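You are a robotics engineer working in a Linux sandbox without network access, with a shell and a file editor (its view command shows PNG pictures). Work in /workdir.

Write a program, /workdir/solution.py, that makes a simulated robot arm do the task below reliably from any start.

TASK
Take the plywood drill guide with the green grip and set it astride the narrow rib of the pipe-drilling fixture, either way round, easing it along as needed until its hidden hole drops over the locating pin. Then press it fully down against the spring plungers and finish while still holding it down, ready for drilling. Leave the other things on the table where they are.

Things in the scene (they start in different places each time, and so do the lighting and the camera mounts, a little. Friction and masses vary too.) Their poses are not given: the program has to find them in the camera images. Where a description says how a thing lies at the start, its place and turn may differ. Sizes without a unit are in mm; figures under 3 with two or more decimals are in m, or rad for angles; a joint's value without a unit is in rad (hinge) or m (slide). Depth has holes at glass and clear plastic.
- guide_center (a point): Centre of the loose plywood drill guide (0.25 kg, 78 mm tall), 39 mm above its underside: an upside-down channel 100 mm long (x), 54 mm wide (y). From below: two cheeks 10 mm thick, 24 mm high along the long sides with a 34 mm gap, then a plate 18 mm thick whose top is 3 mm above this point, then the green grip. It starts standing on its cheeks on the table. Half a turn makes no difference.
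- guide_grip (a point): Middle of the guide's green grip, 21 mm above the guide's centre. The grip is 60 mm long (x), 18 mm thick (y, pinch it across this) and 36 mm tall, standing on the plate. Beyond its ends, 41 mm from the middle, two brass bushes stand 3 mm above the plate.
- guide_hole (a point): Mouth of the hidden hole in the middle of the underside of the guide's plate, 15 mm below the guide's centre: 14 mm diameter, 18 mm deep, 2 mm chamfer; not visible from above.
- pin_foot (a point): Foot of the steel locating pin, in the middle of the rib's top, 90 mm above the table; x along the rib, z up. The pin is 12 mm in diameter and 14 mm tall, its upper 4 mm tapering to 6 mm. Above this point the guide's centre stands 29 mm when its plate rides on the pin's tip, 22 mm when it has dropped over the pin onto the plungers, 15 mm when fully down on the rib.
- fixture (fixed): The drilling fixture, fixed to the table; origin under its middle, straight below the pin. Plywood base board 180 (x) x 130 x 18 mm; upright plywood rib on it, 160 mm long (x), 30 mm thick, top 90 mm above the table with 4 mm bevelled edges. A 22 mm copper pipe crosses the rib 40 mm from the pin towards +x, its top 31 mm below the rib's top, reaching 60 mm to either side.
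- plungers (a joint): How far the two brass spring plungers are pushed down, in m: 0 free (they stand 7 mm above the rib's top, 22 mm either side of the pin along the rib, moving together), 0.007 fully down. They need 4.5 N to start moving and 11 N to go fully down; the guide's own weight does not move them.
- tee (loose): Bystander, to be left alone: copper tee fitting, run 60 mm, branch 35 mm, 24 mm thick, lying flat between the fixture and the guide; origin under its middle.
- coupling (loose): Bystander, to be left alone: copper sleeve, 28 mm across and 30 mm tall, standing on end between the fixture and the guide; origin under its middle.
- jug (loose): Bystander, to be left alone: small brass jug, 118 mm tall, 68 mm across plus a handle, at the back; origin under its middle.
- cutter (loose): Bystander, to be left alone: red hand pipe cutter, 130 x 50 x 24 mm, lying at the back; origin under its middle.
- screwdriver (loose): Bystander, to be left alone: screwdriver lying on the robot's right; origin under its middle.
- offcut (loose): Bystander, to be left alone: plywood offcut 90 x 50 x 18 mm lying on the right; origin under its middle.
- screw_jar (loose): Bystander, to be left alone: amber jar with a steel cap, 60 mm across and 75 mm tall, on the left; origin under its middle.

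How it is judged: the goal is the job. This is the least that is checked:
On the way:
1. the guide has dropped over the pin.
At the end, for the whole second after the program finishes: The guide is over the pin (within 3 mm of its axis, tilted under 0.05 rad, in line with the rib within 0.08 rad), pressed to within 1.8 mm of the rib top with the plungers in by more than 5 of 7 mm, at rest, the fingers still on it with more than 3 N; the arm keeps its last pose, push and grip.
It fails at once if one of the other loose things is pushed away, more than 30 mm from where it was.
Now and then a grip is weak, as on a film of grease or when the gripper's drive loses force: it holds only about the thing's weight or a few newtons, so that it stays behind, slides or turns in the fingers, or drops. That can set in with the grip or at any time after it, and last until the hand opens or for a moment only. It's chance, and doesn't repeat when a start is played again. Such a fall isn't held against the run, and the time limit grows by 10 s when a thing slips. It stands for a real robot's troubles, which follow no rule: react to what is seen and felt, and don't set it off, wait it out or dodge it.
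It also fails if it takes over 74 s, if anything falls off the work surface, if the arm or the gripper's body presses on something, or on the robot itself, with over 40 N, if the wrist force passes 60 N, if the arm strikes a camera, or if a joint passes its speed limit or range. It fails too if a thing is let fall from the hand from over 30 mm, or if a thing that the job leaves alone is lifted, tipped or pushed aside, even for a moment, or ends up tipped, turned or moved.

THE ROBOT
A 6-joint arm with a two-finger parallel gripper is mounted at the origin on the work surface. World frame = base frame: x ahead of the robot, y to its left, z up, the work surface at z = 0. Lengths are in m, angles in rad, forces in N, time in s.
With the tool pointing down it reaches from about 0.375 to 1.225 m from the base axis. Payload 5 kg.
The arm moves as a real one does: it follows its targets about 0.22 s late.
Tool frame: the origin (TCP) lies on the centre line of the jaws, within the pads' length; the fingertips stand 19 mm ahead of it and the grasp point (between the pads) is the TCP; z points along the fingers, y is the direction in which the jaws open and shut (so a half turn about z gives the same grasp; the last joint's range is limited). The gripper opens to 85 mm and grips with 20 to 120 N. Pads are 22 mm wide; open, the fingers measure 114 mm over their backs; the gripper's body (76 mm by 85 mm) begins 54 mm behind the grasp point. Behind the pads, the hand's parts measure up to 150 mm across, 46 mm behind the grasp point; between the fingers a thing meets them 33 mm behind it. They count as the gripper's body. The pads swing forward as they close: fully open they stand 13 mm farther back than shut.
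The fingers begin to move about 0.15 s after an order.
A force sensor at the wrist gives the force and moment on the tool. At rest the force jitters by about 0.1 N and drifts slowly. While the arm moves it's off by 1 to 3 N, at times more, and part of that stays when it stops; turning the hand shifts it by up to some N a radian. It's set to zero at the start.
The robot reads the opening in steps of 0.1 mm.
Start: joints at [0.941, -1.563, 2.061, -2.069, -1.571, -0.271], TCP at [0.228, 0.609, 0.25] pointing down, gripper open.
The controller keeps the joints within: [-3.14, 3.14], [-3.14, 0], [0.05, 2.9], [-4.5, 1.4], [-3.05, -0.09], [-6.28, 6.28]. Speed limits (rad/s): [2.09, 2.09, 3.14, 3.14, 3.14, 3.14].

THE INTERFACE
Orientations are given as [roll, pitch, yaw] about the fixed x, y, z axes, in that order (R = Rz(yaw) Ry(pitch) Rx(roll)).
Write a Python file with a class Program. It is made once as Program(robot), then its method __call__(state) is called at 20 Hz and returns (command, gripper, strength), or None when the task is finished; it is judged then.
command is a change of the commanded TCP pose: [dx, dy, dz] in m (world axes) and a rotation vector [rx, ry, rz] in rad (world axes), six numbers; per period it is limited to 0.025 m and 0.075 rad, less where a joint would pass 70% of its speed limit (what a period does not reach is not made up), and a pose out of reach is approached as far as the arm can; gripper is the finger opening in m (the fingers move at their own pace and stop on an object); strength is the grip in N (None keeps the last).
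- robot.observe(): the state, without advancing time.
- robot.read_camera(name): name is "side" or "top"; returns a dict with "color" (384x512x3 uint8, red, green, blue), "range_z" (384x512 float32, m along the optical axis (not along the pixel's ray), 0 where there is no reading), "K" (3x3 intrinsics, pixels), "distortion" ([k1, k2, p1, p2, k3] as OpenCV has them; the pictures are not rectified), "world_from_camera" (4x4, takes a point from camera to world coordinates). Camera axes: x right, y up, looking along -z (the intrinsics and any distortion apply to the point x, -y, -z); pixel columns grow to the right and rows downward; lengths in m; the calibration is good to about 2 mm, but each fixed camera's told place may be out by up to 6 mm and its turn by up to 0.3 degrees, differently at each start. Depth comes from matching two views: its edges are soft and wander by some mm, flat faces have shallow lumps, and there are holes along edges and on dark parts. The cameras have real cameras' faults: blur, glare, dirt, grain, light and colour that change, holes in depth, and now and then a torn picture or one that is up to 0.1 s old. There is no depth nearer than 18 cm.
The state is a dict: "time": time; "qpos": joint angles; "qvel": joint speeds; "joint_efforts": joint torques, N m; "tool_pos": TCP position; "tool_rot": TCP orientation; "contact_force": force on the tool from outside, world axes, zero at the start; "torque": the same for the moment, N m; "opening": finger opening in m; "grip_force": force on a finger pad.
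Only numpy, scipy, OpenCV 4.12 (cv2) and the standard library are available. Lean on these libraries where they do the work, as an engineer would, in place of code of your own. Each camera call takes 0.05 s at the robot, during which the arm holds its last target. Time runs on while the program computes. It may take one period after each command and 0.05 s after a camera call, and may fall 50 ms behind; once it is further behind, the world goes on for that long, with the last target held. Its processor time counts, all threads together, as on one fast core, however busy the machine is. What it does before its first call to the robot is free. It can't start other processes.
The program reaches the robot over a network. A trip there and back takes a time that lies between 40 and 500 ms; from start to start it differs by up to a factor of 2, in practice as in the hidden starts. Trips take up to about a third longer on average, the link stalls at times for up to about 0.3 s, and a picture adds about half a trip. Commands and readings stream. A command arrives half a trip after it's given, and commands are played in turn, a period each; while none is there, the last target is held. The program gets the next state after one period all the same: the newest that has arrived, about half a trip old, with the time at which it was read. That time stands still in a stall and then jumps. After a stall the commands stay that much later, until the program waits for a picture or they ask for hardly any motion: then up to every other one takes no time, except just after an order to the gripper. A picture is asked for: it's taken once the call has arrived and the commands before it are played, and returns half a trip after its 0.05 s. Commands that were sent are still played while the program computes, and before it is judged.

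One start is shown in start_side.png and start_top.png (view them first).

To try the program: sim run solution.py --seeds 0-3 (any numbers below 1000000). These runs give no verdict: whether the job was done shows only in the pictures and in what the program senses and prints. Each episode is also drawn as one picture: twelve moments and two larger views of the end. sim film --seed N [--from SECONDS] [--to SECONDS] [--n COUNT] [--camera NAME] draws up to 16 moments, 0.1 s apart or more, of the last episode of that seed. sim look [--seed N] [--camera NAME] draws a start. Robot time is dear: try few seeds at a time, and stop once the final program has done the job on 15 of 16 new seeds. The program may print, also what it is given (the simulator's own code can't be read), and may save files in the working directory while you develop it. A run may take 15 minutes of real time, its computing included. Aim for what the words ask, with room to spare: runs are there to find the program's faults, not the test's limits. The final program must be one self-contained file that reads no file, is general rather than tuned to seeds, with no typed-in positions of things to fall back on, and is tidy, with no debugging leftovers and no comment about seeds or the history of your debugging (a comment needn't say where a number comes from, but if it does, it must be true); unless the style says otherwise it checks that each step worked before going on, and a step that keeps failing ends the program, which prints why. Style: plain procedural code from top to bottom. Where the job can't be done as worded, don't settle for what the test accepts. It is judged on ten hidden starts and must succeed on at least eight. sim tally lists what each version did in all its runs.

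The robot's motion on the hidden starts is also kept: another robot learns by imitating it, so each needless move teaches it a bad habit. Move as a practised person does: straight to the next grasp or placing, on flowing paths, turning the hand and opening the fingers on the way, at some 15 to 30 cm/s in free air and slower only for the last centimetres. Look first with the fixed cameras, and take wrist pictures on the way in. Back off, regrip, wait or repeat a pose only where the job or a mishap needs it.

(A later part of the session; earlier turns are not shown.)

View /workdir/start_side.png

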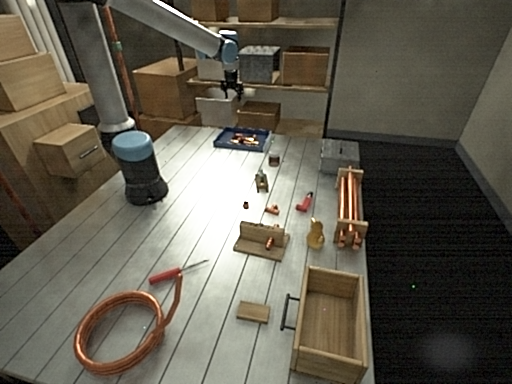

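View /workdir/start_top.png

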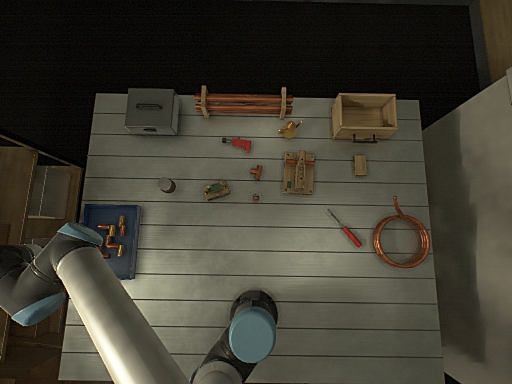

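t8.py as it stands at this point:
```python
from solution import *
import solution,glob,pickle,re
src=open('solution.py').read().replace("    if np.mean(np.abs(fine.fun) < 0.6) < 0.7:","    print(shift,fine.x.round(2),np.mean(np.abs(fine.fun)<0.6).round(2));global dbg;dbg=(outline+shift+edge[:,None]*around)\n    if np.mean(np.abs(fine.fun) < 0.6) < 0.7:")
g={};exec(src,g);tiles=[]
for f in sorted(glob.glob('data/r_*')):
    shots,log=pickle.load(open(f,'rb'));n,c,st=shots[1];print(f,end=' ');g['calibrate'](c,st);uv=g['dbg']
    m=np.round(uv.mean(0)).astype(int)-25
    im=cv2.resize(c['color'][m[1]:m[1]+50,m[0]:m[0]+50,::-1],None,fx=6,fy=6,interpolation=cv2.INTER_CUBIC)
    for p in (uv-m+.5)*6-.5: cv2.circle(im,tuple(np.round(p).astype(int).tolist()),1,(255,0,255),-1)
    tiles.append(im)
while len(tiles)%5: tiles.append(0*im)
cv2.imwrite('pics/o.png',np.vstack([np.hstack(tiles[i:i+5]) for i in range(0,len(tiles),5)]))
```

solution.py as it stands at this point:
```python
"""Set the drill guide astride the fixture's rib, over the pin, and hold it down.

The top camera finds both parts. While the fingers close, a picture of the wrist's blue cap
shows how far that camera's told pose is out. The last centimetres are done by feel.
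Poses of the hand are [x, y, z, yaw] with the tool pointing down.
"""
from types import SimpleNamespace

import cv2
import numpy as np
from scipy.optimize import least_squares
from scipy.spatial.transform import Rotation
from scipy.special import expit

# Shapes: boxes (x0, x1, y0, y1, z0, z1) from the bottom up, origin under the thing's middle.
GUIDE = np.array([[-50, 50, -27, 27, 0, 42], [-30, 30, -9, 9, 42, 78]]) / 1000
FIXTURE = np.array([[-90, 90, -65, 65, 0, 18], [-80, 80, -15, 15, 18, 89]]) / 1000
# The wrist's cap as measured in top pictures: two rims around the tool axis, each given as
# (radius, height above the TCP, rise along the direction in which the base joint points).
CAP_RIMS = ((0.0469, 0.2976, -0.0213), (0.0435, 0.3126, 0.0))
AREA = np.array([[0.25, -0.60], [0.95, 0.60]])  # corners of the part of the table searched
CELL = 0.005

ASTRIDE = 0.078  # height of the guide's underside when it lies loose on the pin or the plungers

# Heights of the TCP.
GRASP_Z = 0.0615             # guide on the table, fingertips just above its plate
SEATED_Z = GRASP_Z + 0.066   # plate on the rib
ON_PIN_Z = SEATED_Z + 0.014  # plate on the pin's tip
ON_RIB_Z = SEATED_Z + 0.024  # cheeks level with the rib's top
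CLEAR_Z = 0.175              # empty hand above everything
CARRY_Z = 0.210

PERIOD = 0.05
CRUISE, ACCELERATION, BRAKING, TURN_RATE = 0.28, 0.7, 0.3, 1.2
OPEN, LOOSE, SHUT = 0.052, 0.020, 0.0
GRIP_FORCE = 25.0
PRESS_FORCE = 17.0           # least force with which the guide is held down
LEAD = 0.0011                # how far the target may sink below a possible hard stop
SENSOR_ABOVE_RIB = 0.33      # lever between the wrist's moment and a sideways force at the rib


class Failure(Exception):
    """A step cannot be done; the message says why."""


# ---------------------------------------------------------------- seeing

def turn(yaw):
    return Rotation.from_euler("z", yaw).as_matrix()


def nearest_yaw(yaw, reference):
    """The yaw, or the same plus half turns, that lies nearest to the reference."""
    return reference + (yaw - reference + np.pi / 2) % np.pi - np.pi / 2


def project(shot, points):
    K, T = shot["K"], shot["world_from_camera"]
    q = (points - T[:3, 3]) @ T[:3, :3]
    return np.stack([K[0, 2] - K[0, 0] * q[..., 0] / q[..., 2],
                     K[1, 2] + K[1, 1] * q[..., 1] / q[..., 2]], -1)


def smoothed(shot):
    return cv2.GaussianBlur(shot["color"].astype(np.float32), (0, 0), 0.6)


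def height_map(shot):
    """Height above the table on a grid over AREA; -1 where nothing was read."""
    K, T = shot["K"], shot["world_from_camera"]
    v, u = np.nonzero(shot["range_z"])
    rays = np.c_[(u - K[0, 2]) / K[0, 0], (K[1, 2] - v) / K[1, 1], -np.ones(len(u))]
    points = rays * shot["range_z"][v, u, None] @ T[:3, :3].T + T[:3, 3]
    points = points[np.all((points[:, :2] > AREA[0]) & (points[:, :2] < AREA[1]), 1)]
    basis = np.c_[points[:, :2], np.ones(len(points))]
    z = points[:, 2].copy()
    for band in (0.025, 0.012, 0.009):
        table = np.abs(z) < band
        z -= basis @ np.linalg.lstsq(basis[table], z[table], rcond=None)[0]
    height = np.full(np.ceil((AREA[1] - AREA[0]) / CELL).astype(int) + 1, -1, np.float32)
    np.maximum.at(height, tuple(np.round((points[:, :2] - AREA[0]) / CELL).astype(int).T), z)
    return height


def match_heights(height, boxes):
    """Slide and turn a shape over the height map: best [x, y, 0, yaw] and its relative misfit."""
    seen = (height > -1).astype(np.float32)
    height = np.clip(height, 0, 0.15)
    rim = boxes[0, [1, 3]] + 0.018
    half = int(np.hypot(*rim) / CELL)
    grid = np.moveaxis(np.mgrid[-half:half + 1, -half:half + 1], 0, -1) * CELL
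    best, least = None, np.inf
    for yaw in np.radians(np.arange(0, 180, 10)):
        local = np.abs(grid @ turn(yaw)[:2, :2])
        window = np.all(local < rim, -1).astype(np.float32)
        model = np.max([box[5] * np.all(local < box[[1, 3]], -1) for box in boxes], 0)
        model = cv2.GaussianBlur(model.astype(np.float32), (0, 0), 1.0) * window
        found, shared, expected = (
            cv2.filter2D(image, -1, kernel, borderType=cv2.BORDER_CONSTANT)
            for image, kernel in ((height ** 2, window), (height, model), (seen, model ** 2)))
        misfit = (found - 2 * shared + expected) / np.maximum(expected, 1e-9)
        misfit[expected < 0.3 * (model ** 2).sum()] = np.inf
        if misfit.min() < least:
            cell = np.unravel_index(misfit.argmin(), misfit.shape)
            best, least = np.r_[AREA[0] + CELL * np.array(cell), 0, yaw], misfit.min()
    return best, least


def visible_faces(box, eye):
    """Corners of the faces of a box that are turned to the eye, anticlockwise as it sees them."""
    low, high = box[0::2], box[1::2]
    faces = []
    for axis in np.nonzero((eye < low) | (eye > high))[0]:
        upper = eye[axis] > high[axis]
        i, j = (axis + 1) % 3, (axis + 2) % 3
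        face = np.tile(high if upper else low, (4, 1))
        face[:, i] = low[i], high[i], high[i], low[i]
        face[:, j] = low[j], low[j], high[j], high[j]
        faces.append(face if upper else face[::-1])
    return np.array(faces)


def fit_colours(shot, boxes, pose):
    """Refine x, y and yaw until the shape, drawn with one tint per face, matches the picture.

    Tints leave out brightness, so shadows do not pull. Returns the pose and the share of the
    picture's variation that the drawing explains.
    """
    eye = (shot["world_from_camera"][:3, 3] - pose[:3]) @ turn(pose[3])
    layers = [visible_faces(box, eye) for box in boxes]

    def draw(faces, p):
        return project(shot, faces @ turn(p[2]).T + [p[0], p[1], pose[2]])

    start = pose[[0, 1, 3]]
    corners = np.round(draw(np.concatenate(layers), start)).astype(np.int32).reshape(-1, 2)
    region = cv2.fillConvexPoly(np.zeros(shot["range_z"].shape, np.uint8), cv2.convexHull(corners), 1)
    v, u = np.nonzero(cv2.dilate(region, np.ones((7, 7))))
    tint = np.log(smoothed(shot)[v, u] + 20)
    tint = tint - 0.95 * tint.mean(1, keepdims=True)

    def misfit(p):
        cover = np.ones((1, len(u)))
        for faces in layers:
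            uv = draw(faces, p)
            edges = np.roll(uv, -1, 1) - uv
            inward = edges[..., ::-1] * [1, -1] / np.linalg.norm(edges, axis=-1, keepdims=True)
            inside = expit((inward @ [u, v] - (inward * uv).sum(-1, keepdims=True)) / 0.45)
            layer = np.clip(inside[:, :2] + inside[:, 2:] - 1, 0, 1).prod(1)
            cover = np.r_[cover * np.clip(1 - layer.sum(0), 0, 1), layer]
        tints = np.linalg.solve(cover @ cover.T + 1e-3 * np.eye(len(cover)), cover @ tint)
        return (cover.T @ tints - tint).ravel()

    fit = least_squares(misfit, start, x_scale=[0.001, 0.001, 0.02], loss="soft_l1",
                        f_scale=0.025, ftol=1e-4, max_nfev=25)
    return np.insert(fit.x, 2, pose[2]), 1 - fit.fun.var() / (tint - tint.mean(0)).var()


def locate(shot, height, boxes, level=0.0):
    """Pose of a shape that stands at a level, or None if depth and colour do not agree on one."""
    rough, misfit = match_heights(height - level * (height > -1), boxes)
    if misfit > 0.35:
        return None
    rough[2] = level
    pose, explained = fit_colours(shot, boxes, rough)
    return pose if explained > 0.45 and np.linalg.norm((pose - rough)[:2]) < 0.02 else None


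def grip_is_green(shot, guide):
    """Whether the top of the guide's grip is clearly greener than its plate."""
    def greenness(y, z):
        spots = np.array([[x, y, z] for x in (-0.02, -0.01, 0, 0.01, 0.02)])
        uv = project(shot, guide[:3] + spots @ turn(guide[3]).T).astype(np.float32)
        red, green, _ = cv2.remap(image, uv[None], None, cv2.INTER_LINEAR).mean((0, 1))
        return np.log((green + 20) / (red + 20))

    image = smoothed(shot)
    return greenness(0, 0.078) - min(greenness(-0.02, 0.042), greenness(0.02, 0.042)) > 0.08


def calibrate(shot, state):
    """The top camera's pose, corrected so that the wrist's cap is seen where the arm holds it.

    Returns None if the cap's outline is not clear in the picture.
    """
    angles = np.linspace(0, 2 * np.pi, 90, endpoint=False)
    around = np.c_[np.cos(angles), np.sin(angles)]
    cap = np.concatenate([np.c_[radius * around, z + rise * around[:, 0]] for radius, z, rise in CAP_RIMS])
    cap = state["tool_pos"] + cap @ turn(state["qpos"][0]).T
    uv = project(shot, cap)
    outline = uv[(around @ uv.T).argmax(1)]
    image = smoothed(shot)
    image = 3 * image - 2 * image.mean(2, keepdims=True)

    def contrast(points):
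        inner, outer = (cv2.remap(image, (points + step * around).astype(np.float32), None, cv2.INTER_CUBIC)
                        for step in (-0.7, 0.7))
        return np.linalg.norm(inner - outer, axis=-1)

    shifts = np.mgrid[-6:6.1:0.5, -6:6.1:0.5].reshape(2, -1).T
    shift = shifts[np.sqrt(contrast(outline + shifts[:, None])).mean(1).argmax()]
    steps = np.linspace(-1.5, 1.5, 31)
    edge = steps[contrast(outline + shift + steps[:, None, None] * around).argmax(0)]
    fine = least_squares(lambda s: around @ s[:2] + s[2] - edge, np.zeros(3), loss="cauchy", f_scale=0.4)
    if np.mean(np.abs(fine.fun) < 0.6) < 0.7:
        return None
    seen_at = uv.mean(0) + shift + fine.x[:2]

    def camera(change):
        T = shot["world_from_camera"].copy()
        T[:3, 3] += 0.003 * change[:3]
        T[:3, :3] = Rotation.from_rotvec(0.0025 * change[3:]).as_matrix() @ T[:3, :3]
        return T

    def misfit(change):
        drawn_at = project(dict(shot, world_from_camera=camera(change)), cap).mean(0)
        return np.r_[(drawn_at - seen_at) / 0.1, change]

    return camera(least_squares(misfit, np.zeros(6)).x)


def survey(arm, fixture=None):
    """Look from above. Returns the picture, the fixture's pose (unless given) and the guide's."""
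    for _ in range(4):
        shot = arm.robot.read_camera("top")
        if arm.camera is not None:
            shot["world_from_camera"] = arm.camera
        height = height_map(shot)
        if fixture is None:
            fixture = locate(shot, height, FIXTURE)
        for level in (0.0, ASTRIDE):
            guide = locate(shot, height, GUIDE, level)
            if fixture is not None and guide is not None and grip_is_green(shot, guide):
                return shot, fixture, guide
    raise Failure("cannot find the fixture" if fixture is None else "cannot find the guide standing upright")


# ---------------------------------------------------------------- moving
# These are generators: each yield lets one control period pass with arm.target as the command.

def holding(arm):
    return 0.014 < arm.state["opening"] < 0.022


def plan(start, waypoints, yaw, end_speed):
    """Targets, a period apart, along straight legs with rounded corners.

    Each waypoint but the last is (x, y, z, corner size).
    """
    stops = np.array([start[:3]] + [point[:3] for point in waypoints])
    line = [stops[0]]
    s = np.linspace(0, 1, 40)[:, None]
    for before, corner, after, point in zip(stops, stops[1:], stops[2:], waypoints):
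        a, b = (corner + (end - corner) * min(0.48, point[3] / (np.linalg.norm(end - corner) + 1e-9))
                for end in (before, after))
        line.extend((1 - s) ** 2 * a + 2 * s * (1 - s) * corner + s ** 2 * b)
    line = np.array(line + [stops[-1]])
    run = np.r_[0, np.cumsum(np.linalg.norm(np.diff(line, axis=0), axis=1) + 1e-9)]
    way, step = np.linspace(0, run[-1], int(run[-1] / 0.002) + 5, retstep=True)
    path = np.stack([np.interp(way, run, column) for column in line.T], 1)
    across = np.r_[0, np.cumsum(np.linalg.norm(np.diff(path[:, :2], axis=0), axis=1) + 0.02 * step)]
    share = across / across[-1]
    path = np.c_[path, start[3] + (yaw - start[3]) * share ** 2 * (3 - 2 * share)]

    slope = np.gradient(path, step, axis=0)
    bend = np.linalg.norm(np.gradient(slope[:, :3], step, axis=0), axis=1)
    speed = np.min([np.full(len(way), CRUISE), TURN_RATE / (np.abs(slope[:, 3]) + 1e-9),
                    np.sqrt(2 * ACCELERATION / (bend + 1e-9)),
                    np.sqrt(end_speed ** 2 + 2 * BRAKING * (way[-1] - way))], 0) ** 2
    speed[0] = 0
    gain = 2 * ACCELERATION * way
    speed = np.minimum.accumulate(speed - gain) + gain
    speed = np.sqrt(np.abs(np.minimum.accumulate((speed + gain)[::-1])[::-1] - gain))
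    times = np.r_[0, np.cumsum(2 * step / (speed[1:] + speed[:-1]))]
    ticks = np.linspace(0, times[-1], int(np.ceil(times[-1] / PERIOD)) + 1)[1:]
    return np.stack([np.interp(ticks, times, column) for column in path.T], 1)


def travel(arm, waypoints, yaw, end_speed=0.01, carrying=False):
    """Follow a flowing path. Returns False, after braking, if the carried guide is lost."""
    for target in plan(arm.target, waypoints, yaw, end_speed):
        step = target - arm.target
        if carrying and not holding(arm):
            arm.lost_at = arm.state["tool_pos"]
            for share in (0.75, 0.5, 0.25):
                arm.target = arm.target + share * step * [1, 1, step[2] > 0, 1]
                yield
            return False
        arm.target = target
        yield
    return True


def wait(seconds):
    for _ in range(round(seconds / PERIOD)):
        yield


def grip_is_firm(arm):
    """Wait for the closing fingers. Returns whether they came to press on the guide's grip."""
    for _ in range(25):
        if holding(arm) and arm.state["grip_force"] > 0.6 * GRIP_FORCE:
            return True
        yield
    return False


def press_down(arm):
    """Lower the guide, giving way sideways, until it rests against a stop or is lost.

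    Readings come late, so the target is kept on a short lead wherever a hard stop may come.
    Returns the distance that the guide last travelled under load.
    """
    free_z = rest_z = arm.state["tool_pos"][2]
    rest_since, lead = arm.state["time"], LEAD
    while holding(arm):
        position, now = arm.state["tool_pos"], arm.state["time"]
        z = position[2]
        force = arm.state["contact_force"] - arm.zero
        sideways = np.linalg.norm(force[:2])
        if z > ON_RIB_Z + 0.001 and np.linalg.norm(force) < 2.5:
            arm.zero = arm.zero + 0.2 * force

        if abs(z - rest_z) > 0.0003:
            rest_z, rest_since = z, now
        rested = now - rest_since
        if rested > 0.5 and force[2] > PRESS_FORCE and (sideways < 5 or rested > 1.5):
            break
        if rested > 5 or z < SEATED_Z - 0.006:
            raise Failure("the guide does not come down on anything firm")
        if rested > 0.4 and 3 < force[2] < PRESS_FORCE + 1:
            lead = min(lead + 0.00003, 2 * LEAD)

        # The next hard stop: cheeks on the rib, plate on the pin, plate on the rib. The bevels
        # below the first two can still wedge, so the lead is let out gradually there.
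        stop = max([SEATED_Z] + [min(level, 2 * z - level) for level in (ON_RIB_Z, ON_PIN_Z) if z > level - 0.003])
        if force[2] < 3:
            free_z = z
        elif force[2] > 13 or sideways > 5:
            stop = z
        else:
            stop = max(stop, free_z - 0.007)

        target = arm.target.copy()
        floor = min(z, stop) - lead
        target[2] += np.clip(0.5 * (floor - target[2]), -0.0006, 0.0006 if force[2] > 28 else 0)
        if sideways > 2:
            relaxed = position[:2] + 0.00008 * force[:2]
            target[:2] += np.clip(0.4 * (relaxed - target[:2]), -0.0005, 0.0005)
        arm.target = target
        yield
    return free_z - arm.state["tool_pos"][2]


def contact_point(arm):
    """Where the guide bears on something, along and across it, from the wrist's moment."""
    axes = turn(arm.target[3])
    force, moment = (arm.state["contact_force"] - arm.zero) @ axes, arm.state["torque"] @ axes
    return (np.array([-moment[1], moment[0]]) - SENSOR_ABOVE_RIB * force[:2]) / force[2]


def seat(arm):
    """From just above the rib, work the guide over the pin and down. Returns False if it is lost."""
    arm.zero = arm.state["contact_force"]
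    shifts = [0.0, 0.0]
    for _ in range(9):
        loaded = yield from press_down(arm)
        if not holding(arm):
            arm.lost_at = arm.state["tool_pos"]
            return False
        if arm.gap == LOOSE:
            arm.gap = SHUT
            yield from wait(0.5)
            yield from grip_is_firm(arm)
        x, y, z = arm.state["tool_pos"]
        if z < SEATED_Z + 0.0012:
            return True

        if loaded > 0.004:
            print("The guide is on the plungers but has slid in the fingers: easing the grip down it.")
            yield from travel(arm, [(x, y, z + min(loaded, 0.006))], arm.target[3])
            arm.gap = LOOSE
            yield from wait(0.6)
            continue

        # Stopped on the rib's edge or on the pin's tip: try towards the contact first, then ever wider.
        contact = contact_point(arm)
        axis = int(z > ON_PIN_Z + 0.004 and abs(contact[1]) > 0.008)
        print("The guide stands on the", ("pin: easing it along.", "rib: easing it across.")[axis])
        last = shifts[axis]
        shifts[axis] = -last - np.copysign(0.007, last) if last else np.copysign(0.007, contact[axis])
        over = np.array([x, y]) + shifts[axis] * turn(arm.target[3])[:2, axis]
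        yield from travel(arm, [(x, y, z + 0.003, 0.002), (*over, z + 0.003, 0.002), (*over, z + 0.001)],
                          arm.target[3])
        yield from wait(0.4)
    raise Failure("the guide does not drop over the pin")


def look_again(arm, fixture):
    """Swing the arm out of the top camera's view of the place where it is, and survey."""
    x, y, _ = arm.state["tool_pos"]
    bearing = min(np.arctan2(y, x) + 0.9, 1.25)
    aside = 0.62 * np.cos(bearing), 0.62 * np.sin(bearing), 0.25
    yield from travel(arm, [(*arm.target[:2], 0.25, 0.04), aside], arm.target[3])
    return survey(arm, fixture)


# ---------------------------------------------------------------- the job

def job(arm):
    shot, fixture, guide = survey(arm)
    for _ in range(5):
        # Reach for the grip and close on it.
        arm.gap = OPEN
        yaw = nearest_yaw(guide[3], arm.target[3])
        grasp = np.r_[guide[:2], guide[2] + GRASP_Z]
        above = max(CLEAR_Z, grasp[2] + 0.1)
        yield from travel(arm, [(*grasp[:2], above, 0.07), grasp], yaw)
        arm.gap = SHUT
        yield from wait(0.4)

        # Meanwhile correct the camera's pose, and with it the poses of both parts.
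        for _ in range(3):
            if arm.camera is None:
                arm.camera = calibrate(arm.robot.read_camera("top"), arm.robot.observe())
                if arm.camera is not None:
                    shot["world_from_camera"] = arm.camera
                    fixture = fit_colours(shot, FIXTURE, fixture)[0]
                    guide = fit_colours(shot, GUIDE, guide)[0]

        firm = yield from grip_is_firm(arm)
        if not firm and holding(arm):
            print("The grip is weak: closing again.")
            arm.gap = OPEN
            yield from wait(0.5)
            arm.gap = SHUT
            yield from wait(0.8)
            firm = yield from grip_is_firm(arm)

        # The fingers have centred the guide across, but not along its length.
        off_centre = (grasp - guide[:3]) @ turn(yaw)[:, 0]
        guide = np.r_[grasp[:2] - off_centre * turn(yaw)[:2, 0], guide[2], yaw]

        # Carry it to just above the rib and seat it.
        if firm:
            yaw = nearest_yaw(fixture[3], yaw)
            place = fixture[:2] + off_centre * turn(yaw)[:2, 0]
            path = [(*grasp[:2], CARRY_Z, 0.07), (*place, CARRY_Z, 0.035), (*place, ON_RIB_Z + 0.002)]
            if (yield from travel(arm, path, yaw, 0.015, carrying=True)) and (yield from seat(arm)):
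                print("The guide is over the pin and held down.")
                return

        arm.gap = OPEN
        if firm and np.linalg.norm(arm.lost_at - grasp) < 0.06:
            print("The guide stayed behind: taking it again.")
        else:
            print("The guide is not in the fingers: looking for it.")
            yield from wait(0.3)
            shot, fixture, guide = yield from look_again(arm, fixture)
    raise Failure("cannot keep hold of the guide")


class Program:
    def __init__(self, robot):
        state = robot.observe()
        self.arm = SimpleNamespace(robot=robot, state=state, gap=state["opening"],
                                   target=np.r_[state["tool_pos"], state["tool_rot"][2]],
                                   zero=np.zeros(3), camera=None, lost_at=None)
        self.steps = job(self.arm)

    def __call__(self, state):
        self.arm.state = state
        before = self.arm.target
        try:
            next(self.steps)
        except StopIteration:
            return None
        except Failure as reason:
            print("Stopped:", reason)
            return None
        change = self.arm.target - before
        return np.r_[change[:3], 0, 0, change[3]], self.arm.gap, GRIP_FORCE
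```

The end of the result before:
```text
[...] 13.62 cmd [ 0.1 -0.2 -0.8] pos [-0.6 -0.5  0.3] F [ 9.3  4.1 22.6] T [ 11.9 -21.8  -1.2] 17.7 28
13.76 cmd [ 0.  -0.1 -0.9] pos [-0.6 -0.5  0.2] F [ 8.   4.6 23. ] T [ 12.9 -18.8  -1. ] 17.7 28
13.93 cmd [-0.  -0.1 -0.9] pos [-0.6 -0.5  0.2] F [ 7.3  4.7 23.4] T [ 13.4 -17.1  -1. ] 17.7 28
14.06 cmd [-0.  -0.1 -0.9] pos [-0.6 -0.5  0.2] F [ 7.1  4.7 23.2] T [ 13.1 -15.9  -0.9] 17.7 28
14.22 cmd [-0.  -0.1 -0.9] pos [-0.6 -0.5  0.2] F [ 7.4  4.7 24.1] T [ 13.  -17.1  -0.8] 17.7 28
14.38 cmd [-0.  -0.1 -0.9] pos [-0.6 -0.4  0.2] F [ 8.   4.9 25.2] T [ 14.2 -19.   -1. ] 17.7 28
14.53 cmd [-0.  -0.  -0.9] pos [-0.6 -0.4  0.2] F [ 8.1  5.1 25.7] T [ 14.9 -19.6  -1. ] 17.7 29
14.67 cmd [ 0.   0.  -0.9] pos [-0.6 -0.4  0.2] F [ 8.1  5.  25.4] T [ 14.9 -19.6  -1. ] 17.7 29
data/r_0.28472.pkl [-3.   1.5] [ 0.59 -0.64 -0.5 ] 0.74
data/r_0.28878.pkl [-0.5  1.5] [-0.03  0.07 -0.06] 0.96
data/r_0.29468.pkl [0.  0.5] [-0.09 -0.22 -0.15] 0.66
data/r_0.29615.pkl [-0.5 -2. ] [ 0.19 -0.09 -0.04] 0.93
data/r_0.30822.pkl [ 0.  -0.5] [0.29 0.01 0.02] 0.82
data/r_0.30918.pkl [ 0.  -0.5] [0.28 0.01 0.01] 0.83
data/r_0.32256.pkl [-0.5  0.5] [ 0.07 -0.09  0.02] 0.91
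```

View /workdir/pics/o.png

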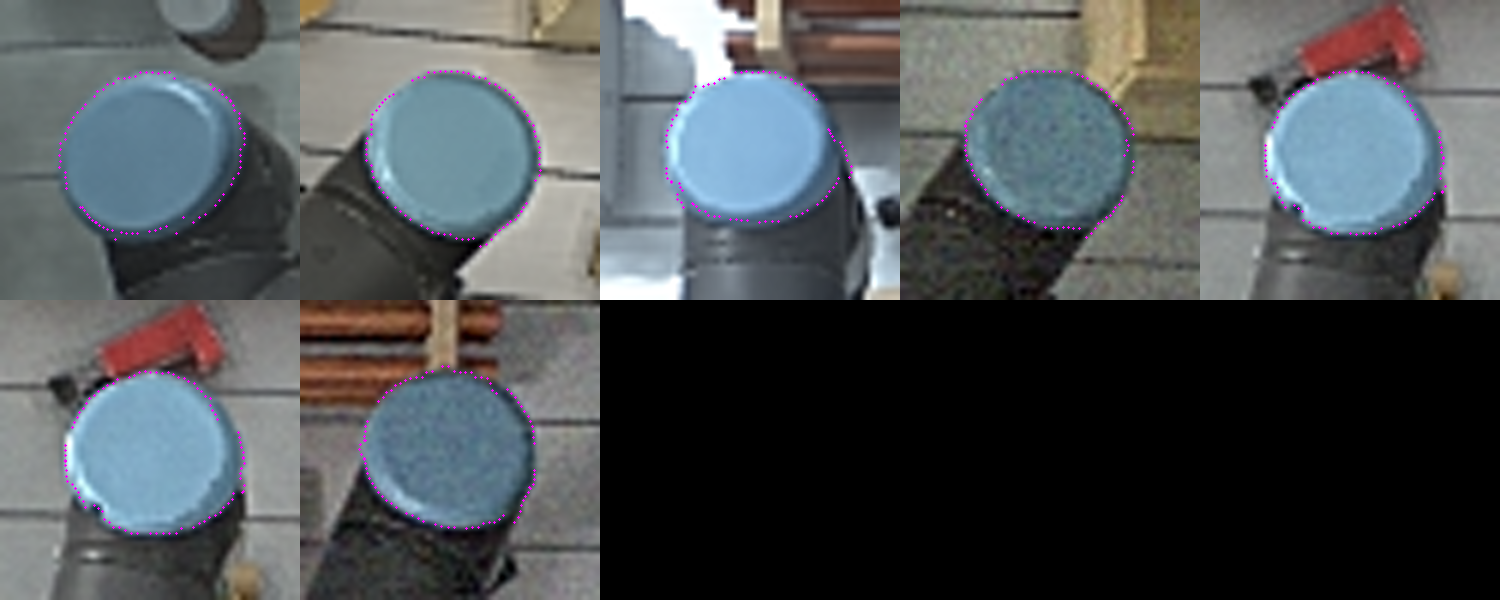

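```bash
cd /workdir; python3 - <<'E'
s=open('solution.py').read()
def rep(a,b):
    global s
    assert s.count(a)==1,a
    s=s.replace(a,b)
rep('''    """Slide and turn a shape over the height map: best [x, y, 0, yaw] and its relative misfit."""''',
'''    """Slide and turn a shape over the height map. Returns the (x, y, yaw) that fit, best first."""''')
rep('''    best, least = None, np.inf
    for yaw in np.radians(np.arange(0, 180, 10)):''','''    yaws = np.radians(np.arange(0, 180, 10))
    misfits = []
    for yaw in yaws:''')
rep('''        if misfit.min() < least:
            cell = np.unravel_index(misfit.argmin(), misfit.shape)
            best, least = np.r_[AREA[0] + CELL * np.array(cell), 0, yaw], misfit.min()
    return best, least
''','''        misfits.append(misfit)
    least, turns = np.min(misfits, 0), np.argmin(misfits, 0)
    cells = zip(*np.nonzero((least < 0.4) & (least == minimum_filter(least, 15))))
    return [(*(AREA[0] + CELL * np.array(cell)), yaws[turns[cell]])
            for cell in sorted(cells, key=lambda cell: least[cell])]
''')
rep("from scipy.optimize","from scipy.ndimage import minimum_filter\nfrom scipy.optimize")
a=s.index("def locate(");b=s.index("def grip_is_green")
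s=s[:a]+'''def locate(shot, height, boxes, level=0.0):
    """Yields the poses, best first, at which depth and colour agree on a shape standing at a level."""
    for x, y, yaw in match_heights(height - level * (height > -1), boxes)[:4]:
        pose, explained = fit_colours(shot, boxes, np.array([x, y, level, yaw]))
        if explained > 0.45 and np.hypot(pose[0] - x, pose[1] - y) < 0.02:
            yield pose


'''+s[b:]
rep('''            fixture = locate(shot, height, FIXTURE)
        for level in (0.0, ASTRIDE):
            guide = locate(shot, height, GUIDE, level)
            if fixture is not None and guide is not None and grip_is_green(shot, guide):
                return shot, fixture, guide
''','''            fixture = next(locate(shot, height, FIXTURE), None)
        if fixture is None:
            continue
        for level, spot in ((0.0, False), (ASTRIDE, True)):
            for guide in locate(shot, height, GUIDE, level):
                on_fixture = np.linalg.norm((guide - fixture)[:2]) < 0.07
                if on_fixture == spot and grip_is_green(shot, guide):
                    return shot, fixture, guide
''')
s=s.replace("for level, spot in ((0.0, False), (ASTRIDE, True)):","for level in (0.0, ASTRIDE):").replace("on_fixture == spot","on_fixture == (level > 0)")
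rep('''    fine = least_squares(lambda s: around @ s[:2] + s[2] - edge, np.zeros(3), loss="cauchy", f_scale=0.4)
    if np.mean(np.abs(fine.fun) < 0.6) < 0.7:
        return None
    seen_at = uv.mean(0) + shift + fine.x[:2]
''','''    fine = least_squares(lambda s: around @ s - edge, np.zeros(2), loss="cauchy", f_scale=0.4)
    if np.mean(np.abs(fine.fun) < 0.6) < 0.5:
        return None
    seen_at = uv.mean(0) + shift + fine.x
''')
rep('''        stop = max([SEATED_Z] + [min(level, 2 * z - level) for level in (ON_RIB_Z, ON_PIN_Z) if z > level - 0.003])
        if force[2] < 3:
            free_z = z
        elif force[2] > 13 or sideways > 5:
            stop = z
        else:
            stop = max(stop, free_z - 0.007)

        target = arm.target.copy()
        floor = min(z, stop) - lead
        target[2] += np.clip(0.5 * (floor - target[2]), -0.0006, 0.0006 if force[2] > 28 else 0)
''','''        stops = [min(level, 2 * z - level) for level in (ON_RIB_Z, ON_PIN_Z) if z > level - 0.003]
        stop = max(stops + [SEATED_Z + 0.0003])
        if force[2] < 3:
            free_z = z
        elif sideways > 4 and z > SEATED_Z + 0.008:
            stop = z
        else:
            stop = max(stop, free_z - 0.007)
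        floor = z - 0.8 * lead if force[2] > 13 else min(z, stop) - lead

        target = arm.target.copy()
        target[2] += np.clip(0.5 * (floor - target[2]), -0.0006, 0.0006 if force[2] > 26 else 0)
''')
open('solution.py','w').write(s)
E
sed -i 's/ < 0.7:/ < 0.5:/g' t8.py; python3 t8.py
cat > mk.py <<'E'
import sys
s=open('solution.py').read()
def rep(a,b):
    global s
    assert s.count(a)==1,a
    s=s.replace(a,b)
name=sys.argv[1]
for o in sys.argv[2:]:
    k,v=o.split('=')
    if k=='off': rep("            path = [(*grasp[:2], CARRY_Z",f"            place = place + turn(yaw)[:2,:2] @ np.array([{v}])/1000\n            path = [(*grasp[:2], CARRY_Z")
    if k=='slid': rep("guide[2] + GRASP_Z]",f"guide[2] + GRASP_Z + {v}/1000]")
    if k=='drop':  # open the fingers for a moment once the condition holds
        rep("        return np.r_[change[:3], 0, 0, change[3]], self.arm.gap, GRIP_FORCE",f"""        a=self.arm;n=getattr(self,'n',0);p=state['tool_pos']
        if n or (a.camera is not None and holding(a) and a.gap==SHUT and ({v})): self.n=n=n+1
        return np.r_[change[:3], 0, 0, change[3]], (0.021 if 0<n<8 else a.gap), GRIP_FORCE""")
rep("        # Stopped on the rib's edge","        print('blocked',round((z-SEATED_Z)*1e3,1),round(loaded*1e3,1),contact_point(arm)*1e3,arm.state['contact_force']-arm.zero,arm.state['time'])\n        # Stopped on the rib's edge")
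rep("            if (yield from travel(arm, path","            arm.place=place;arm.yaw=yaw\n            if (yield from travel(arm, path")
rep("                print(\"The guide is over the pin","                print('aim error',((arm.target[:2]-place)@turn(yaw)[:2,:2]*1e3).round(1),'off',round(off_centre*1e3,1),'at',place)\n                print(\"The guide is over the pin")
open(name,'w').write(s+open('wrap.txt').read())
E
python3 mk.py devA.py off=9,8; python3 mk.py devB.py slid=12; sim run devA.py --seeds 2-3; sim run devB.py --seeds 2-3
```

```text
data/r_0.28472.pkl [-3.   1.5] [ 0.36 -0.11] 0.74
data/r_0.28878.pkl [-0.5  1.5] [-0.04  0.07] 0.94
data/r_0.29468.pkl [0.  0.5] [-0.12 -0.13] 0.68
data/r_0.29615.pkl [-0.5 -2. ] [ 0.2  -0.09] 0.93
data/r_0.30822.pkl [ 0.  -0.5] [0.29 0.01] 0.82
data/r_0.30918.pkl [ 0.  -0.5] [0.28 0.01] 0.84
data/r_0.32256.pkl [-0.5  0.5] [ 0.07 -0.08] 0.91
seed 2: ran (19.1 s, 0.28 s of it while the program computed)
  peaks (forces smoothed over 0.04 s; joint_speed as a share of its limit): {'wrist_N': 33.05, 'joint_speed': 0.4}
  printed:
    blocked 24.0 0.3 [ -2.4596 -18.8152] [-3.4343  0.782  18.8551] 9.4
    The guide stands on the rib: easing it across.
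    blocked 13.7 0.9 [-5.0974 -4.8652] [-2.3356  0.4555 17.6847] 13.075
    The guide stands on the pin: easing it along.
    aim error [-7.8 -7.1] off -6.2 at [0.4373 0.0782]
    The guide is over the pin and held down.
    data/r_0.29221.pkl END height 0.0 mm F [-10.2   1.4  26.7] open 17.7 grip 28 shots 2
seed 3: ran (24.05 s, 0.28 s of it while the program computed)
  peaks (forces smoothed over 0.04 s; joint_speed as a share of its limit): {'wrist_N': 24.72, 'joint_speed': 0.26}
  printed:
    blocked 13.8 0.7 [ -9.0559 -12.6436] [-4.0242  3.7284 21.896 ] 12.5417
    The guide stands on the pin: easing it along.
    blocked 13.5 0.9 [-3.6709 -9.5576] [-2.4484  2.5495 17.9674] 14.5417
    The guide stands on the pin: easing it along.
    blocked 13.7 0.6 [-15.1206  -9.1584] [-3.6056  2.892  20.4743] 17.6167
    The guide stands on the pin: easing it along.
    aim error [-10.7  -6.5] off -0.8 at [ 0.4723 -0.2022]
    The guide is over the pin and held down.
    data/r_0.30826.pkl END height 0.1 mm F [-7.6  6.1 25.4] open 17.7 grip 31 shots 2
seed 2 drawn, picture: /workdir/pics/film_39_2.png
seed 3 drawn, picture: /workdir/pics/film_39_3.png
2 run
seed 2: ran (18.12 s, 0.28 s of it while the program computed)
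  peaks (forces smoothed over 0.04 s; joint_speed as a share of its limit): {'wrist_N': 38.44, 'joint_speed': 0.4}
  printed:
    The guide is on the plungers but has slid in the fingers: easing the grip down it.
    aim error [0.5 0.3] off -6.1 at [0.4486 0.0819]
    The guide is over the pin and held down.
    data/r_0.29221.pkl END height -0.7 mm F [-12.5   1.   31.1] open 17.8 grip 34 shots 2
seed 3: ran (18.47 s, 0.28 s of it while the program computed)
  peaks (forces smoothed over 0.04 s; joint_speed as a share of its limit): {'wrist_N': 33.79, 'joint_speed': 0.26}
  printed:
    The guide is on the plungers but has slid in the fingers: easing the grip down it.
    aim error [-1.4  1.8] off -0.6 at [ 0.4641 -0.211 ]
    The guide is over the pin and held down.
    data/r_0.30825.pkl END height -0.8 mm F [-6.9  9.1 30.1] open 17.7 grip 45 shots 2
seed 2 drawn, picture: /workdir/pics/film_41_2.png
seed 3 drawn, picture: /workdir/pics/film_41_3.png
2 run
```

```bash
cd /workdir; python3 - <<'E'
s=open('solution.py').read()
def rep(a,b):
    global s
    assert s.count(a)==1,a
    s=s.replace(a,b)
rep('''        if sideways > 2:
            relaxed = position[:2] + 0.00008 * force[:2]
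            target[:2] += np.clip(0.4 * (relaxed - target[:2]), -0.0005, 0.0005)
''','''        if sideways > (5 if above_rib else 2):
            away = force[:2] / sideways
            give = (position - target)[:2] @ away + 0.00008 * sideways
            target[:2] += away * np.clip(0.4 * give, 0, 0.0005)
''')
rep('''        if z > ON_RIB_Z + 0.001 and np.linalg.norm(force) < 2.5:
''','''        above_rib = z > ON_RIB_Z + 0.001
        if above_rib and np.linalg.norm(force) < 3.5:
''')
rep('''        arm.target = target
        yield
    return True
''','''        if carrying:
            arm.zero = 0.8 * arm.zero + 0.2 * arm.state["contact_force"]
        arm.target = target
        yield
    return True
''')
rep('''    arm.zero = arm.state["contact_force"]
    shifts''','''    shifts''')
rep('''def grip_is_firm(''','''def arrive(arm):
    """Wait until the readings show the hand at its target."""
    for _ in range(30):
        if np.linalg.norm(arm.state["tool_pos"] - arm.target[:3]) < 0.001:
            return
        yield


def grip_is_firm(''')
rep('''                          arm.target[3])
        yield from wait(0.4)
''','''                          arm.target[3])
        yield from arrive(arm)
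''')
rep('''            arm.gap = LOOSE
            yield from wait(0.6)
''','''            arm.gap = LOOSE
            yield from arrive(arm)
            yield from wait(0.3)
''')
rep('''    yield from travel(arm, [(*arm.target[:2], 0.25, 0.04), aside], arm.target[3])
''','''    yield from travel(arm, [(*arm.target[:2], 0.25, 0.04), aside], arm.target[3])
''')
open('solution.py','w').write(s)
E
python3 mk.py devA.py "drop=p[2]>0.0616 and a.target[2]>0.07"; python3 mk.py devB.py "drop=p[2]>0.19"; python3 mk.py devC.py "drop=hasattr(a,'place') and np.linalg.norm(a.target[:2]-a.place)<0.003"; sim run devA.py --seeds 7; sim run devB.py --seeds 7-9; sim run devC.py --seeds 7-8
```

```text
seed 7: stopped at 17.32 s: the program stopped with an error, or used up its computing time (17.32 s, 0.45 s of it while the program computed)
  peaks (forces smoothed over 0.04 s; joint_speed as a share of its limit): {'wrist_N': 8.42, 'joint_speed': 0.25}
  printed:
    Traceback (most recent call last):
      File "/workdir/devA.py", line 519, in __call__
        out=_P.__call__(s,st);s.log.append((s.arm.target.copy(),st,s.arm.gap,s.arm.zero.copy()))
      File "/workdir/devA.py", line 496, in __call__
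        next(self.steps)
        ~~~~^^^^^^^^^^^^
      File "/workdir/devA.py", line 469, in job
        if (yield from travel(arm, path, yaw, 0.015, carrying=True)) and (yield from seat(arm)):
                                                                          ^^^^^^^^^^^^^^^^^^^^
      File "/workdir/devA.py", line 384, in seat
        loaded = yield from press_down(arm)
                 ^^^^^^^^^^^^^^^^^^^^^^^^^^
      File "/workdir/devA.py", line 366, in press_down
        give = (position - target)[:2] @ away + 0.00008 * sideways
                ~~~~~~~~~^~~~~~~~
    ValueError: operands could not be broadcast together with shapes (3,) (4,) 
    The guide is not in the fingers: looking for it.
seed 7 drawn, picture: /workdir/pics/film_42_7.png
1 run
seed 7: stopped at 17.67 s: the program stopped with an error, or used up its computing time (17.67 s, 0.49 s of it while the program computed)
  peaks (forces smoothed over 0.04 s; joint_speed as a share of its limit): {'wrist_N': 9.62, 'joint_speed': 0.49}
  printed:
    Traceback (most recent call last):
      File "/workdir/devB.py", line 519, in __call__
        out=_P.__call__(s,st);s.log.append((s.arm.target.copy(),st,s.arm.gap,s.arm.zero.copy()))
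      File "/workdir/devB.py", line 496, in __call__
        next(self.steps)
        ~~~~^^^^^^^^^^^^
      File "/workdir/devB.py", line 469, in job
        if (yield from travel(arm, path, yaw, 0.015, carrying=True)) and (yield from seat(arm)):
                                                                          ^^^^^^^^^^^^^^^^^^^^
      File "/workdir/devB.py", line 384, in seat
        loaded = yield from press_down(arm)
                 ^^^^^^^^^^^^^^^^^^^^^^^^^^
      File "/workdir/devB.py", line 366, in press_down
        give = (position - target)[:2] @ away + 0.00008 * sideways
                ~~~~~~~~~^~~~~~~~
    ValueError: operands could not be broadcast together with shapes (3,) (4,) 
    The guide is not in the fingers: looking for it.
seed 8: stopped at 17.64 s: the force at the wrist passed 60 N (17.64 s, 1.01 s of it while the program computed)
  peaks (forces smoothed over 0.04 s; joint_speed as a share of its limit): {'wrist_N': 74.24, 'joint_speed': 0.57}
  printed:
    The guide is not in the fingers: looking for it.
seed 9: stopped at 16.35 s: the force at the wrist passed 60 N (16.35 s, 1.34 s of it while the program computed)
  peaks (forces smoothed over 0.04 s; joint_speed as a share of its limit): {'wrist_N': 74.04, 'joint_speed': 0.34}
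  printed:
    The guide is not in the fingers: looking for it.
seed 7 drawn, picture: /workdir/pics/film_45_7.png
seed 8 drawn, picture: /workdir/pics/film_45_8.png
seed 9 drawn, picture: /workdir/pics/film_45_9.png
3 run
seed 7: stopped at 7.30 s: the program stopped with an error, or used up its computing time (7.3 s, 0.3 s of it while the program computed)
  peaks (forces smoothed over 0.04 s; joint_speed as a share of its limit): {'wrist_N': 49.33, 'joint_speed': 0.25}
  printed:
    Traceback (most recent call last):
      File "/workdir/devC.py", line 519, in __call__
        out=_P.__call__(s,st);s.log.append((s.arm.target.copy(),st,s.arm.gap,s.arm.zero.copy()))
      File "/workdir/devC.py", line 496, in __call__
        next(self.steps)
        ~~~~^^^^^^^^^^^^
      File "/workdir/devC.py", line 469, in job
        if (yield from travel(arm, path, yaw, 0.015, carrying=True)) and (yield from seat(arm)):
                                                                          ^^^^^^^^^^^^^^^^^^^^
      File "/workdir/devC.py", line 384, in seat
        loaded = yield from press_down(arm)
                 ^^^^^^^^^^^^^^^^^^^^^^^^^^
      File "/workdir/devC.py", line 366, in press_down
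        give = (position - target)[:2] @ away + 0.00008 * sideways
                ~~~~~~~~~^~~~~~~~
    ValueError: operands could not be broadcast together with shapes (3,) (4,) 
seed 8: stopped at 21.05 s: the force at the wrist passed 60 N (21.05 s, 0.5 s of it while the program computed)
  peaks (forces smoothed over 0.04 s; joint_speed as a share of its limit): {'wrist_N': 64.74, 'joint_speed': 0.63}
  printed:
    The guide stayed behind: taking it again.
    The guide is not in the fingers: looking for it.
seed 7 drawn, picture: /workdir/pics/film_47_7.png
seed 8 drawn, picture: /workdir/pics/film_47_8.png
2 run
```

View /workdir/pics/film_45_8.png

View /workdir/pics/film_45_9.png

View /workdir/pics/film_47_8.png

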